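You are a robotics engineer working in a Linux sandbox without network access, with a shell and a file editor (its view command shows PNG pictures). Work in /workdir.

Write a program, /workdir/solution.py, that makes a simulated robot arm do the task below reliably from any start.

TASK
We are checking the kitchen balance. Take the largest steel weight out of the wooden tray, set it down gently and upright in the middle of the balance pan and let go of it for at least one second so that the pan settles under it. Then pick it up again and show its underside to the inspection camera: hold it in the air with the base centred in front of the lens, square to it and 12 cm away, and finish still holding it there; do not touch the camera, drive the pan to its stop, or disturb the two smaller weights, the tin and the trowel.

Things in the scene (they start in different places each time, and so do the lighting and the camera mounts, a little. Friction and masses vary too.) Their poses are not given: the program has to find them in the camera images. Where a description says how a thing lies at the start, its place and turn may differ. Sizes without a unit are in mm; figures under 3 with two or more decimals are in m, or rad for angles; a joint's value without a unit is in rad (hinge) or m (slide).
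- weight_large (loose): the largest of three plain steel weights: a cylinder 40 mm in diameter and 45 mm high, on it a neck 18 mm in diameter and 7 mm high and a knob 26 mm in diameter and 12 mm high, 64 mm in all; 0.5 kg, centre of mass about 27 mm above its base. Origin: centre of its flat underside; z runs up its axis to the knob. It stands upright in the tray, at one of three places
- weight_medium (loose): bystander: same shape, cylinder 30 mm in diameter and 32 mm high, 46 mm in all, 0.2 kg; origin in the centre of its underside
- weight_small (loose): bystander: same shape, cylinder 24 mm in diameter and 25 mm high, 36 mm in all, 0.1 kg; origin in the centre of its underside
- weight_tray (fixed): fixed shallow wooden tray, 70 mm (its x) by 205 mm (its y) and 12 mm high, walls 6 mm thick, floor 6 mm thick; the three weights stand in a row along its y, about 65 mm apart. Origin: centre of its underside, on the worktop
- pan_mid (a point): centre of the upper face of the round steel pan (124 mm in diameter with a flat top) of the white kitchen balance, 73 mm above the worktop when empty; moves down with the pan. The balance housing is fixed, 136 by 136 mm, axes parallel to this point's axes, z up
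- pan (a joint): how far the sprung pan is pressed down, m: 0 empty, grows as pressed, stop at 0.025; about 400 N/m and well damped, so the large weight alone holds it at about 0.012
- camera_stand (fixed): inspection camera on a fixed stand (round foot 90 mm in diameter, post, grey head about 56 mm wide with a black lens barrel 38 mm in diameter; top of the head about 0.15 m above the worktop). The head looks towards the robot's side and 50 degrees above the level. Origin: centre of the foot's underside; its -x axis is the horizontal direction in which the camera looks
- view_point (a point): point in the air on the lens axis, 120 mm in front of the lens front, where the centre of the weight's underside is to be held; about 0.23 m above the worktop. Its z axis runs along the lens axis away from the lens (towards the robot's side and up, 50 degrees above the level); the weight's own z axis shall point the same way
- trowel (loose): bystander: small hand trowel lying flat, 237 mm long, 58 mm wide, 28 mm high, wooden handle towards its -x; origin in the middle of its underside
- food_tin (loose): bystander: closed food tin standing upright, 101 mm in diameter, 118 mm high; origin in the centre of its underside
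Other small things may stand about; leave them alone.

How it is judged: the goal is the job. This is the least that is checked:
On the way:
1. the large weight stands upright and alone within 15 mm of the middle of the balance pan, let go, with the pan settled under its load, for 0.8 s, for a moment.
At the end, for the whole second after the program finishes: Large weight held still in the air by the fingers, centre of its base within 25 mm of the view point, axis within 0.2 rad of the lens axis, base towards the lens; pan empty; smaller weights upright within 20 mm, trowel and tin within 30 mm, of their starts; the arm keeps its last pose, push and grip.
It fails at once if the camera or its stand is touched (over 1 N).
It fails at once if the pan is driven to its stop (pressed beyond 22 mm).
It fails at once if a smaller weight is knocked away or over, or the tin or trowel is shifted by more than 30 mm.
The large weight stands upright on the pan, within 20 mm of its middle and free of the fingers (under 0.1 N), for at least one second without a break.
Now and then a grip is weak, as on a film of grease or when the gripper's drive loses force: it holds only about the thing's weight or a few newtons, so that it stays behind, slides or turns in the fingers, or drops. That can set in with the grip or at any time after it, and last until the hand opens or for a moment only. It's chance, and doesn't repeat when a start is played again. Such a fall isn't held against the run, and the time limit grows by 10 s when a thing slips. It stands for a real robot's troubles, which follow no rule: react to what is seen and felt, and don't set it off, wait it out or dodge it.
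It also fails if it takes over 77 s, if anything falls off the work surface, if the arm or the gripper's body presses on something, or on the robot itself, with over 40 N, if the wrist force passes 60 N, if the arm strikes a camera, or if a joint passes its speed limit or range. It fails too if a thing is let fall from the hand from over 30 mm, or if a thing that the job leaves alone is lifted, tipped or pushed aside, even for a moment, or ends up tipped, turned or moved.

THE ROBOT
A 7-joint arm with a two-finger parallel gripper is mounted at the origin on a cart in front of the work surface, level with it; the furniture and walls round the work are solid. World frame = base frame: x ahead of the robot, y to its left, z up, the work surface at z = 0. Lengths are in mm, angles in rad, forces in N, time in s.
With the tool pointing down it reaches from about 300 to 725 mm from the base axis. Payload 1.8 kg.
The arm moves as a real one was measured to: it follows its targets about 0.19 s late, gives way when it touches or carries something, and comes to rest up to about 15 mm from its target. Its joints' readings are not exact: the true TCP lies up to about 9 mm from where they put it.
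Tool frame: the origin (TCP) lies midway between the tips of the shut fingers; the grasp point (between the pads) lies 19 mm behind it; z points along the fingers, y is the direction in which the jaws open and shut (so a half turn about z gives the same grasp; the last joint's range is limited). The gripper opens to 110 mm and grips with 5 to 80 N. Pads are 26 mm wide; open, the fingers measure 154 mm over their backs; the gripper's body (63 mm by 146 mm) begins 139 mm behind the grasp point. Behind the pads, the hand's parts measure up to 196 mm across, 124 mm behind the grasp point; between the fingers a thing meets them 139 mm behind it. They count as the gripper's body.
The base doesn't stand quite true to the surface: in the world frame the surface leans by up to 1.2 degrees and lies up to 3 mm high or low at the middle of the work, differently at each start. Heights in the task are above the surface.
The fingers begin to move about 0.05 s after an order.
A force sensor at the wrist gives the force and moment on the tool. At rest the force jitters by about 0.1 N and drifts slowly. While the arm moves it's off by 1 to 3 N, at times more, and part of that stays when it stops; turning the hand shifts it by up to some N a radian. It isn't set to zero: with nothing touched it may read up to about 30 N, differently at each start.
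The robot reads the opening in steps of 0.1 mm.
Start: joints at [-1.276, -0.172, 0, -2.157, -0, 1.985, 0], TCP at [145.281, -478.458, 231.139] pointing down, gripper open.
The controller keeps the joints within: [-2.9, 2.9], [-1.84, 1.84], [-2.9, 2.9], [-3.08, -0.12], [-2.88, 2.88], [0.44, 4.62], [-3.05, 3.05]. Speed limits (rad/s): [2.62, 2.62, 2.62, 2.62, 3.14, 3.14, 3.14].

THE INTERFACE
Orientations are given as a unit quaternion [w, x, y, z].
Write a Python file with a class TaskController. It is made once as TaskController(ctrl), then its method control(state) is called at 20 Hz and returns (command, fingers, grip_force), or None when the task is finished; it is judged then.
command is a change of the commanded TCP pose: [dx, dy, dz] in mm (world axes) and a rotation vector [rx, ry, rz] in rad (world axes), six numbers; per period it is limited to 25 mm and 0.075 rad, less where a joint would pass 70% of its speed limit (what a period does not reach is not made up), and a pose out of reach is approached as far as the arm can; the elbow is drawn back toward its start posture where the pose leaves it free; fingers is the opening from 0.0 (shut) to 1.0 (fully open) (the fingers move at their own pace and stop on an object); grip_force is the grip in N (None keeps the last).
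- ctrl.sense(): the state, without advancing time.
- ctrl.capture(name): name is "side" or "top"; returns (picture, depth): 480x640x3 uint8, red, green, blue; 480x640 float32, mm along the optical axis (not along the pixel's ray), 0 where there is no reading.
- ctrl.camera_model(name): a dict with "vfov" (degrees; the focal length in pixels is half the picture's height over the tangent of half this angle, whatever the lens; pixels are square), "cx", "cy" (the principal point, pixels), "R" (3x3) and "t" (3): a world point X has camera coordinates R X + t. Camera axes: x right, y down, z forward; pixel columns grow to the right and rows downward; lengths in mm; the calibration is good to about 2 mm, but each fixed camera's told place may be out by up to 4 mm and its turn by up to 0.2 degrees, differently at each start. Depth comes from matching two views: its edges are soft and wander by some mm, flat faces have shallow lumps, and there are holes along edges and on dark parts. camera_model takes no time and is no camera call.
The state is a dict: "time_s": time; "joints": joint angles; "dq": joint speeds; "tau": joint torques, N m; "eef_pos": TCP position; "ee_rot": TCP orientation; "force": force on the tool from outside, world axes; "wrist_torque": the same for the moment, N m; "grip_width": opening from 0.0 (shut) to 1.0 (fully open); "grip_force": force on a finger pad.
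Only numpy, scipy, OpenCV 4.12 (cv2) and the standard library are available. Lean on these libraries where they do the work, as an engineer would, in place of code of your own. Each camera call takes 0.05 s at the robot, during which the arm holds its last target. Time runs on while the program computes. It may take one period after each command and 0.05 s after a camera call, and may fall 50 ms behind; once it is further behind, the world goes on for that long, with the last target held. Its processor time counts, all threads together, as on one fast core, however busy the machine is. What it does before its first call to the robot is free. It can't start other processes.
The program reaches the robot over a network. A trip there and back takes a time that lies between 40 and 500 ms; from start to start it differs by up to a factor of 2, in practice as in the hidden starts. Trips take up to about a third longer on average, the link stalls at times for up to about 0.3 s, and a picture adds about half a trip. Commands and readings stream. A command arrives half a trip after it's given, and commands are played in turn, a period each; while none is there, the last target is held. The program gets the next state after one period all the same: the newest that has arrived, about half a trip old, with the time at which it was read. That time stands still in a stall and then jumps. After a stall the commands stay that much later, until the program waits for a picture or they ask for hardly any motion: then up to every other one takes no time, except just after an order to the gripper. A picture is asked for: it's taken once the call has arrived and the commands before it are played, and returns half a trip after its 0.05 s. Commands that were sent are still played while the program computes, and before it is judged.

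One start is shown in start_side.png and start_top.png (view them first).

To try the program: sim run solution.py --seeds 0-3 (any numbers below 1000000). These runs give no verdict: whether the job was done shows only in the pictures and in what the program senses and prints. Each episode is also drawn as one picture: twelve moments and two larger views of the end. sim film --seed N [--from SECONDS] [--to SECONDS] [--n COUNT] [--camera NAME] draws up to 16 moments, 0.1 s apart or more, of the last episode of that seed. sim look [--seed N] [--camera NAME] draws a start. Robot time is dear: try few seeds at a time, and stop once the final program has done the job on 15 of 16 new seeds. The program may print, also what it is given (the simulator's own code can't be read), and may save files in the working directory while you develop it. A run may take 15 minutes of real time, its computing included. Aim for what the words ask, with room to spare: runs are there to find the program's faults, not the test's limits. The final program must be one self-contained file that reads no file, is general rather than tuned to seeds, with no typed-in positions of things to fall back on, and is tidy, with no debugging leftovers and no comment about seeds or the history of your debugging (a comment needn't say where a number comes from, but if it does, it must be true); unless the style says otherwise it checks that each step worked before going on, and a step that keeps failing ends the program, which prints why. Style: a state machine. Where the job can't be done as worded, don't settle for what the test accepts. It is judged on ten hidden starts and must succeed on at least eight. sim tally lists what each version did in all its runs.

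View /workdir/start_side.png

View /workdir/start_top.png

```bash
cd /workdir; ls -la; sim --help; sim run --help; sim film --help; sim look --help; python3 -V; nproc
```

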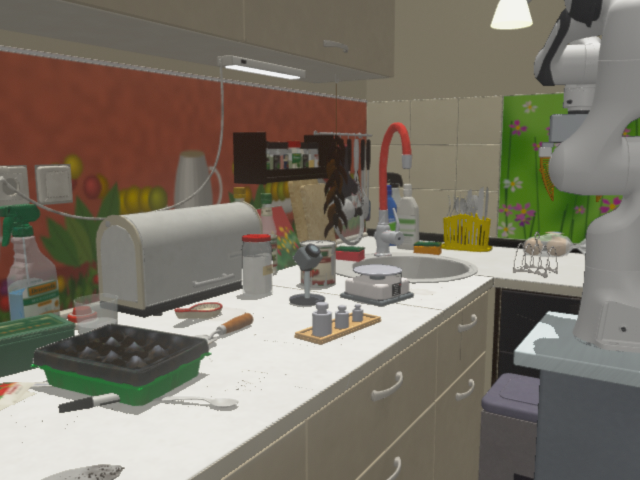

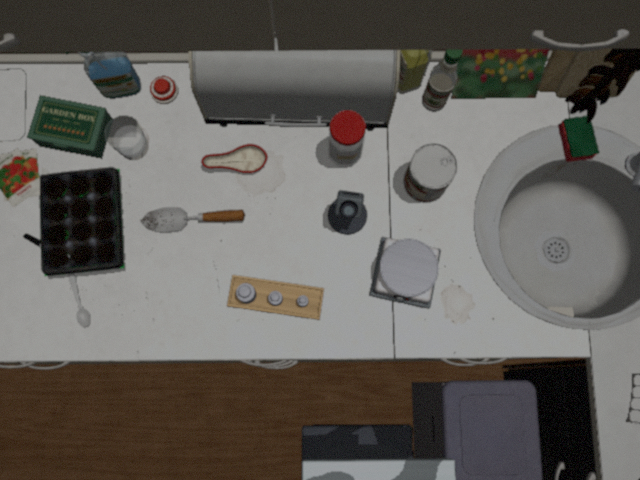

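```text
total 836
drwxr-xr-x  3 agent agent   4096 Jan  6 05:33 .
drwxr-xr-x 23 root  root    4096 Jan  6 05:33 ..
drwxr-xr-x  2 agent agent   4096 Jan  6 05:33 pics
-rw-r--r--  1 agent agent 357326 Jan  1  1970 start_side.png
-rw-r--r--  1 agent agent 479959 Jan  1  1970 start_top.png
usage: sim [-h] {run,look,film,tally} ...

positional arguments:
  {run,look,film,tally}

options:
  -h, --help            show this help message and exit
usage: sim run [-h] [--seeds SEEDS] [--film] program

positional arguments:
  program

options:
  -h, --help     show this help message and exit
  --seeds SEEDS
  --film
usage: sim film [-h] [--seed SEED] [--from START] [--to STOP] [--n N]
                [--camera CAMERA]

options:
  -h, --help       show this help message and exit
  --seed SEED
  --from START
  --to STOP
  --n N
  --camera CAMERA
usage: sim look [-h] [--seed SEED] [--camera CAMERA]

options:
  -h, --help       show this help message and exit
  --seed SEED
  --camera CAMERA
Python 3.13.15
4
```

```bash
cd /workdir; ls pics; for s in 1 2 3 4; do sim look --seed $s --camera top; done; sim look --seed 1; sim tally; python3 -c "import matplotlib; print('mpl')"; pip list 2>/dev/null
```

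```text
picture: /workdir/pics/look_1.png
picture: /workdir/pics/look_2.png
picture: /workdir/pics/look_3.png
picture: /workdir/pics/look_4.png
picture: /workdir/pics/look_5.png
no runs yet
Traceback (most recent call last):
  File "<string>", line 1, in <module>
    import matplotlib; print('mpl')
    ^^^^^^^^^^^^^^^^^
ModuleNotFoundError: No module named 'matplotlib'
```

```bash
cd /workdir; python3 -c "
import cv2,numpy as np
i=[cv2.imread(f'pics/look_{k}.png') for k in range(1,6)]
print([a.shape for a in i])
cv2.imwrite('m.png',np.vstack([np.hstack(i[:2]),np.hstack(i[2:4])]))"
```

View /workdir/m.png

View /workdir/pics/look_5.png

```text
[(480, 640, 3), (480, 640, 3), (480, 640, 3), (480, 640, 3), (480, 640, 3)]
```

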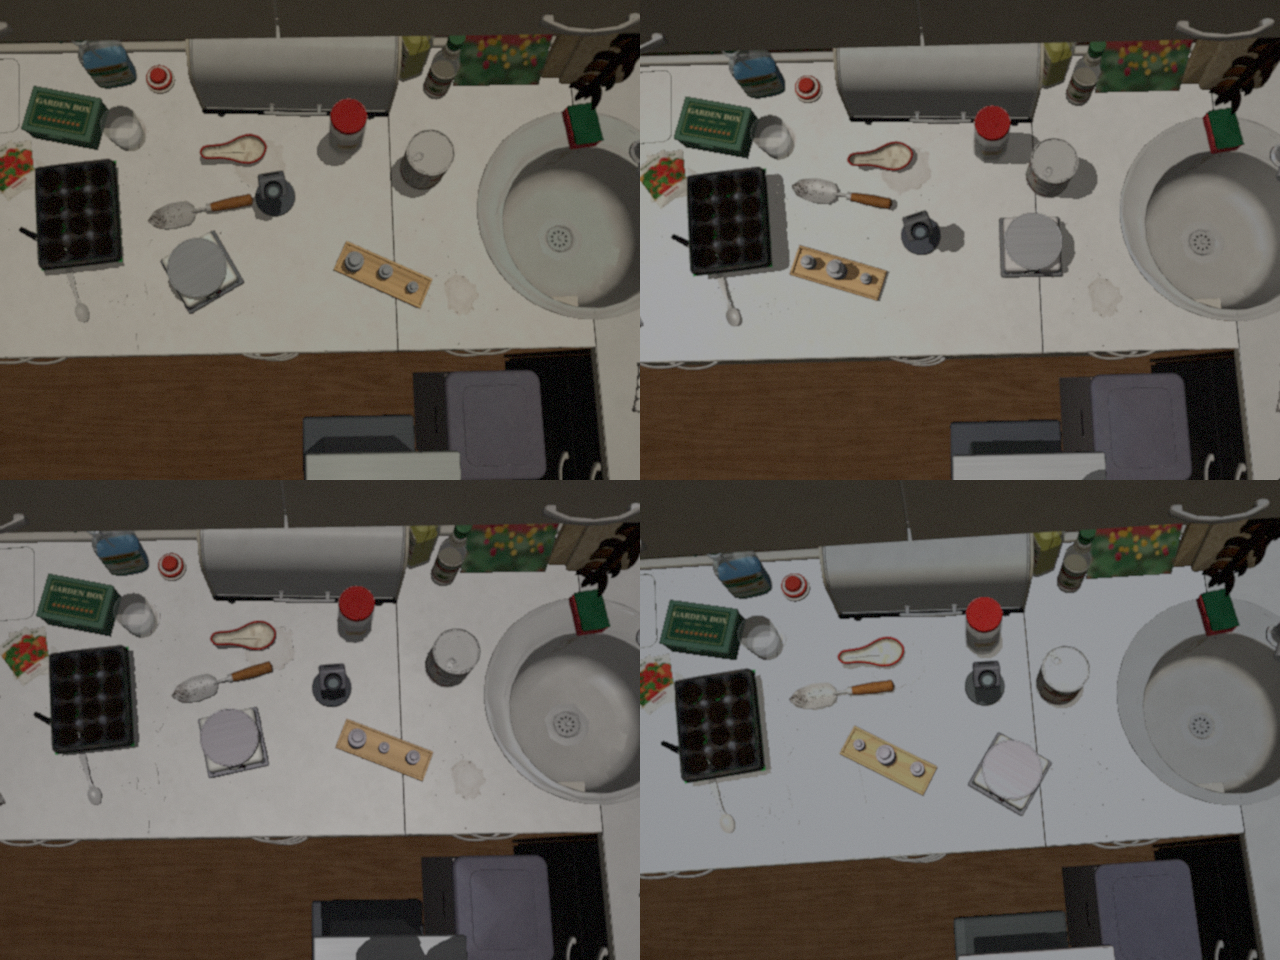

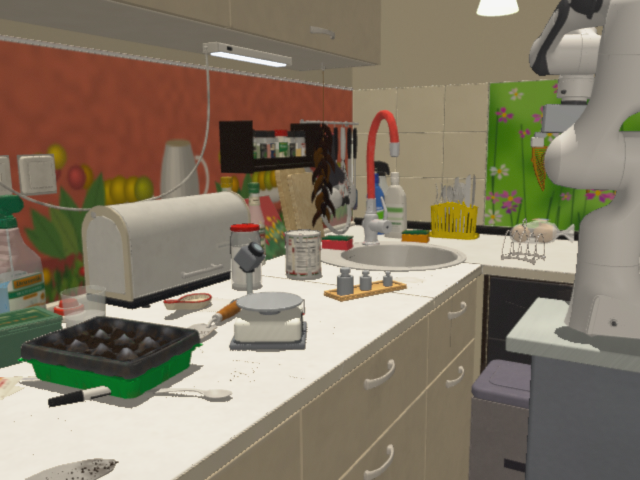

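```bash
cd /workdir; mkdir -p data; cat > grab.py <<'E'
import numpy as np, pickle, time, os
class TaskController:
    def __init__(s,ctrl): s.c=ctrl
    def control(s,st):
        d={'state':st}
        for n in('top','side'):
            d[n]=[]
            for k in range(3):
                d[n].append(s.c.capture(n)); print(n,s.c.sense()['time_s'])
            d[n+'_m']=s.c.camera_model(n)
        k=len(os.listdir('/workdir/data'))
        pickle.dump(d,open(f'/workdir/data/d{k}_{time.time_ns()%100000}.pk','wb'))
        print(k,st,d['top_m'],d['side_m'])
        return None
E
time sim run grab.py --seeds 0-1; ls data
```

```text
seed 0: ran (2.8 s)
  peaks (forces smoothed over 0.04 s; joint_speed as a share of its limit): {'wrist_N': 0.1, 'joint_speed': 0.0}
  printed:
    top 0.1833
    top 0.4167
    top 0.6917
    side 0.9333
    side 1.2
    side 1.4417
    1 {'time_s': 0.0, 'joints': array([-1.27600264e+00, -1.72546746e-01,  2.26774185e-04, -2.15579989e+00,
           -2.14159229e-07,  1.98526034e+00,  1.93405920e-05]), 'dq': array([-2.51459894e-03, -5.87948345e-04, -2.32099469e-03,  1.14338869e-04,
            1.45906716e-03,  3.53884843e-03,  6.21172779e-05]), 'tau': array([-1.05595768e-01, -2.64539166e+01, -2.64168674e-01,  2.49526521e+01,
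            7.60895289e-01,  2.59811114e+00,  4.76756064e-03]), 'eef_pos': array([ 145.54512375, -478.96194479,  232.00023333]), 'ee_rot': array([ 6.13354829e-04,  8.03348155e-01, -5.95508803e-01,  7.94599746e-04]), 'force': array([  5.76749126,  11.19020026, -18.75028808]), 'wrist_torque': array([ 0.36440809, -0.00502352,  0.10736557]), 'grip_force': 0.0, 'grip_width': 0.9995294117647058} {'vfov': 39.79783157986261, 'cx': 318.14624195149355, 'cy': 238.85603304453576, 'R': array([[-0.00283783, -0.9999475 , -0.00984557],
           [-0.97719325,  0.00486354, -0.21229625],
           [ 0.21233299,  0.00901856, -0.97715575]]), 't': array([ 151.87036652,  621.49339561, 1333.6699056 ])} {'vfov': 44.08191788669008, 'cx': 317.26967337275283, 'cy': 241.70072711393644, 'R': array([[-0.85691268, -0.51501031, -0.02156452],
           [-0.06223908,  0.14490606, -0.98748597],
           [ 0.51169029, -0.84484709, -0.15622561]]), 't': array([ 566.67939004,  169.06728079, 1163.96136961])}
seed 1: ran (2.51 s)
  peaks (forces smoothed over 0.04 s; joint_speed as a share of its limit): {'wrist_N': 0.06, 'joint_speed': 0.0}
  printed:
    top 0.15
    top 0.375
    top 0.5583
    side 0.775
    side 0.95
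    side 1.15
    0 {'time_s': 0.0, 'joints': array([-1.27599789e+00, -1.72543303e-01,  1.83244608e-04, -2.15581532e+00,
            3.29213604e-06,  1.98528846e+00, -5.08047910e-06]), 'dq': array([-0.00215743,  0.0003066 ,  0.00238573,  0.0020197 ,  0.00133315,
            0.00224406,  0.0009203 ]), 'tau': array([ 4.18762662e-01, -2.66501243e+01,  3.51835459e-01,  2.49128641e+01,
            7.96855287e-01,  2.57728397e+00,  3.99552514e-03]), 'eef_pos': array([ 145.52936665, -478.96972164,  231.99369592]), 'ee_rot': array([ 6.11840885e-04,  8.03343649e-01, -5.95514874e-01,  8.01476019e-04]), 'force': array([  1.69543765, -10.59302238,  -4.83299388]), 'wrist_torque': array([ 0.02626927, -0.01553871,  0.02844976]), 'grip_force': 0.0, 'grip_width': 0.9995294117647058} {'vfov': 39.79783157986261, 'cx': 318.14624195149355, 'cy': 238.85603304453576, 'R': array([[-0.01896461, -0.9998025 ,  0.00594178],
           [-0.98487398,  0.01765705, -0.17237015],
           [ 0.17223119, -0.00912084, -0.98501433]]), 't': array([ 141.01132498,  589.57574385, 1354.46636478])} {'vfov': 44.08191788669008, 'cx': 317.26967337275283, 'cy': 241.70072711393644, 'R': array([[-0.86578225, -0.50037703,  0.00662696],
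           [-0.09474111,  0.15089471, -0.98399944],
           [ 0.49137075, -0.8525571 , -0.17804824]]), 't': array([ 562.41250079,  174.9731668 , 1179.10829481])}
2 run
d0_74618.pk
d1_25443.pk

real	0m6.270s
user	0m0.027s
sys	0m0.000s
```

```bash
cd /workdir; sed -i 's/; print(n,s.c.sense().*$//; s/print(k,st,.*$/print(k)/' grab.py; sim run grab.py --seeds 2-9 | grep -v peaks; cat > v.py <<'E'
import numpy as np,cv2,pickle,glob
def load():
    return [pickle.load(open(f,'rb')) for f in sorted(glob.glob('data/*.pk'))]
def cloud(d,m):
    f=240/np.tan(np.radians(m['vfov'])/2)
    v,u=np.mgrid[:480,:640]
    P=np.stack([(u-m['cx'])/f*d,(v-m['cy'])/f*d,d],-1)
    return (P-m['t'])@m['R']
if __name__=='__main__':
    D=load()
    rows=[]
    for d in D[:2]:
        im,z=d['top'][0]; P=cloud(z,d['top_m'])
        h=cv2.applyColorMap(np.clip((P[...,2]+10)*1.5,0,255).astype('u1'),cv2.COLORMAP_TURBO); h[z==0]=0
        s=np.s_[130:340,140:480]
        rows.append(np.hstack([cv2.resize(x[s],None,fx=2.5,fy=2.5,interpolation=0) for x in(im[...,::-1],h)]))
        print(-d['top_m']['t']@d['top_m']['R'],-d['side_m']['t']@d['side_m']['R'])
        print(np.std((d['top'][0][1]-d['top'][1][1])[300:340,100:150]),np.std(P[300:340,100:150,2]))
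    cv2.imwrite('m.png',np.vstack(rows))
    rows=[]
    for d in D[:2]:
        im,z=d['side'][0]; P=cloud(z,d['side_m'])
        h=cv2.applyColorMap(np.clip((z-900)/3,0,255).astype('u1'),cv2.COLORMAP_TURBO); h[z==0]=0
        s=np.s_[210:360,200:440]
        rows.append(np.hstack([cv2.resize(x[s],None,fx=3.5,fy=3.5,interpolation=0) for x in(im[...,::-1],h)]))
    cv2.imwrite('m2.png',np.vstack(rows))
E
python3 v.py
```

View /workdir/m.png

View /workdir/m2.png

```text
seed 2: ran (2.43 s)
  printed:
    3
seed 3: ran (2.82 s)
  printed:
    2
seed 4: ran (2.48 s)
  printed:
    4
seed 5: ran (2.7 s)
  printed:
    5
seed 6: ran (2.85 s)
  printed:
    7
seed 7: ran (2.63 s)
  printed:
    8
seed 8: ran (2.58 s)
  printed:
    6
seed 9: ran (2.92 s)
  printed:
    9
8 run
[ 350.05068447  142.92717252 1434.95617581] [ -75.87540766 1260.27292377  378.38456782]
105.405106 90.30909041958903
[ 324.56801119  136.81195654 1436.63918949] [ -99.47037769 1250.71623783  361.01230293]
119.209076 71.1877906481682
```

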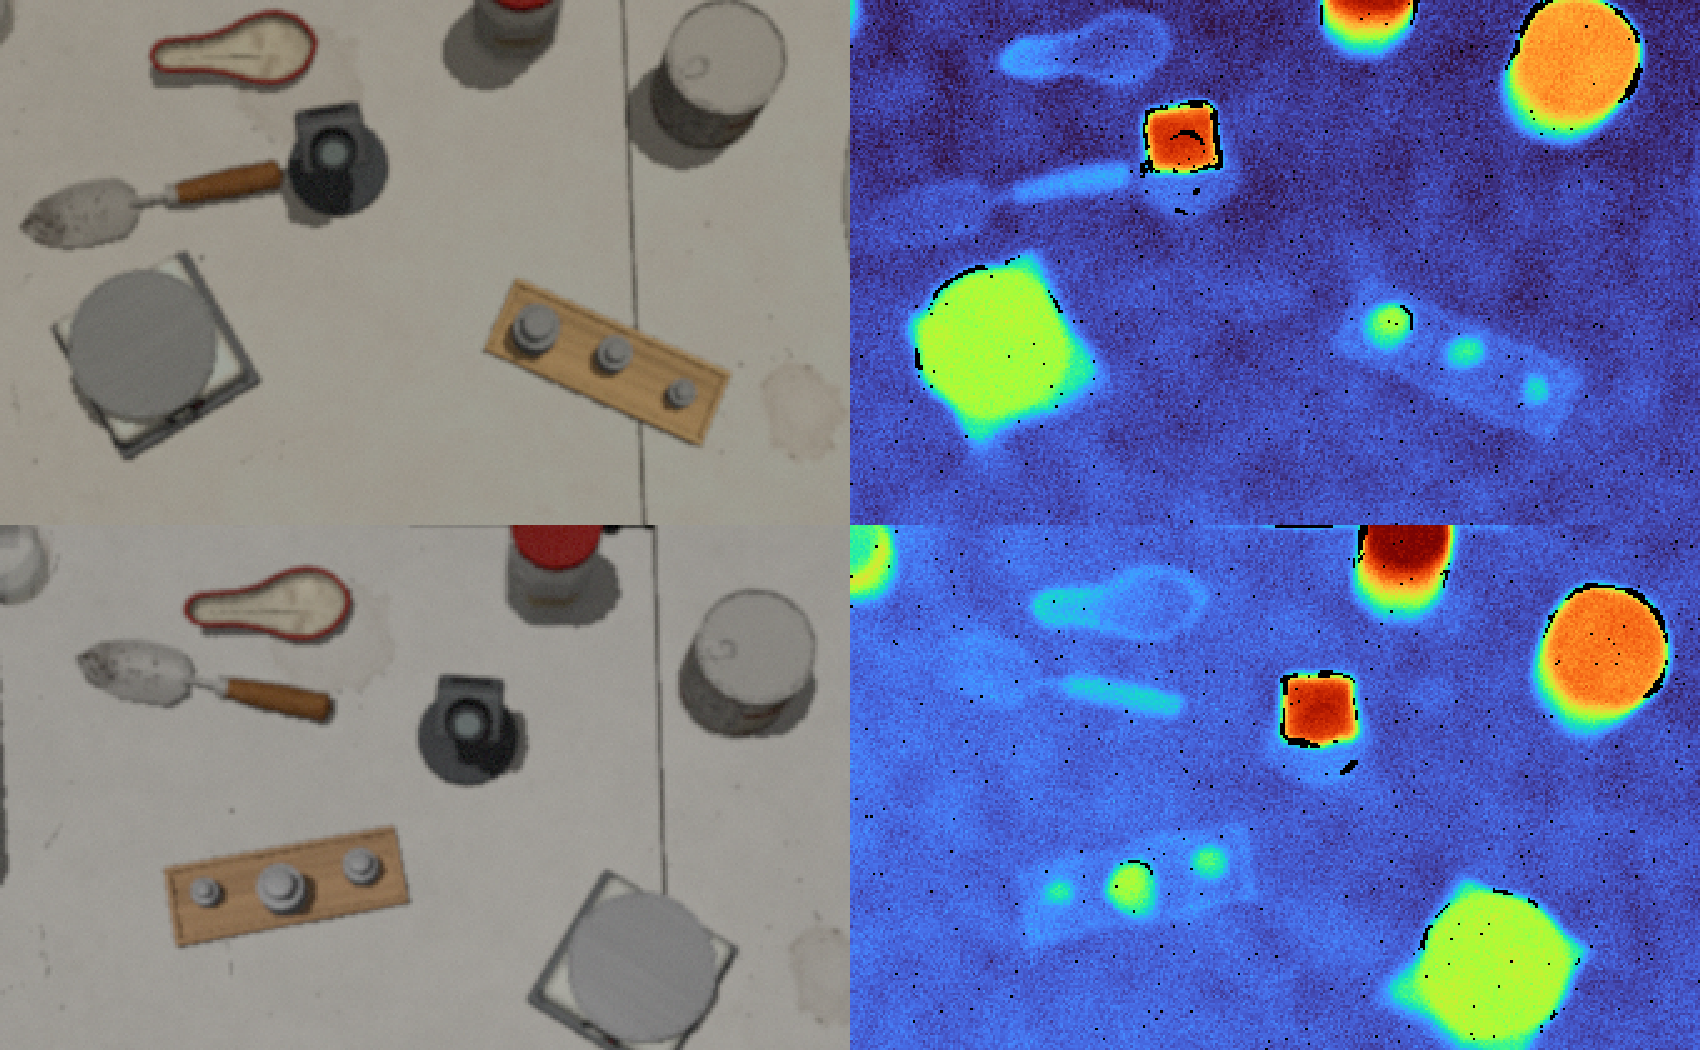

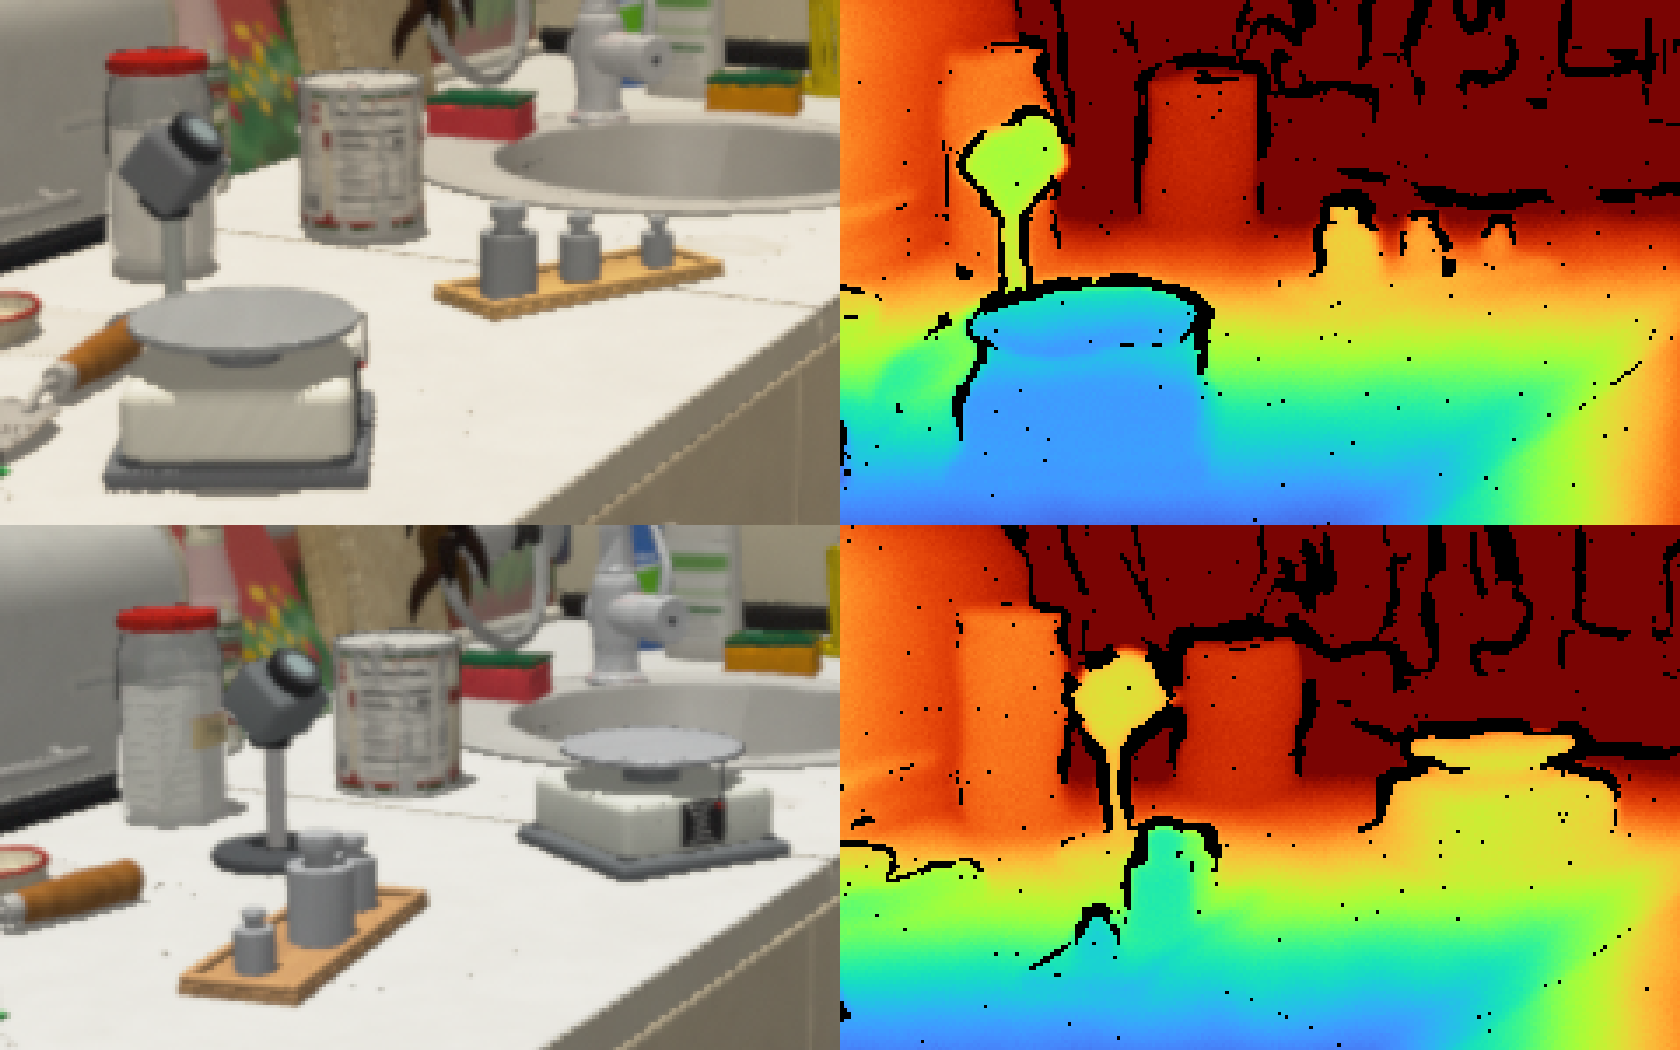

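```bash
cd /workdir; cat > v2.py <<'E'
from v import *
from scipy import ndimage as ni
D=load()
def proj(m,X):
    f=240/np.tan(np.radians(m['vfov'])/2)
    c=X@m['R'].T+m['t']
    return c[...,:2]/c[...,2:]*f+[m['cx'],m['cy']]
T=[];S=[]
for d in D:
    z=np.median([a[1] for a in d['top']],0); P=cloud(z,d['top_m'])
    im=np.mean([a[0] for a in d['top']],0)[...,::-1]
    ok=(z>0)&(P[...,0]>400)&(P[...,0]<750)&(abs(P[...,1])<400)&(P[...,2]>110)&(P[...,2]<165)&(im.max(-1)<100)
    l,n=ni.label(ok); k=np.argmax(np.bincount(l.ravel())[1:])+1
    c=P[l==k].mean(0); print(c.round(), np.percentile(P[l==k][:,2],[50,95]))
    for nm,L in(('top',T),('side',S)):
        im=np.mean([a[0] for a in d[nm]],0)[...,::-1]
        u,v=proj(d[nm+'_m'],c-[0,0,60 if nm=='top' else 55]).astype(int)
        r=30 if nm=='top' else 42
        L.append(cv2.resize((255*(im[v-r:v+r,u-r:u+r]/255)**.6).astype('u1'),(360,360),interpolation=cv2.INTER_CUBIC))
cv2.imwrite('m.png',np.vstack([np.hstack(T[:5]),np.hstack(S[:5]),np.hstack(T[5:]),np.hstack(S[5:])]))
E
python3 v2.py
```

View /workdir/m.png

```text
[691. 221. 131.] [133.22208835 142.81521444]
[682. 130. 135.] [137.93392445 148.75771913]
[675. 111. 131.] [132.97203118 143.90265865]
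[621. 217. 137.] [140.3243429  150.88549982]
[706.  64. 127.] [128.8207534  138.45264089]
[693. 190. 131.] [132.31935711 143.22654843]
[653. 103. 135.] [136.68007769 147.50437381]
[624. 118. 137.] [139.84594486 150.50195283]
[649. 125. 130.] [131.92574317 140.66866962]
[665. 220. 131.] [131.81709815 143.05436276]
```

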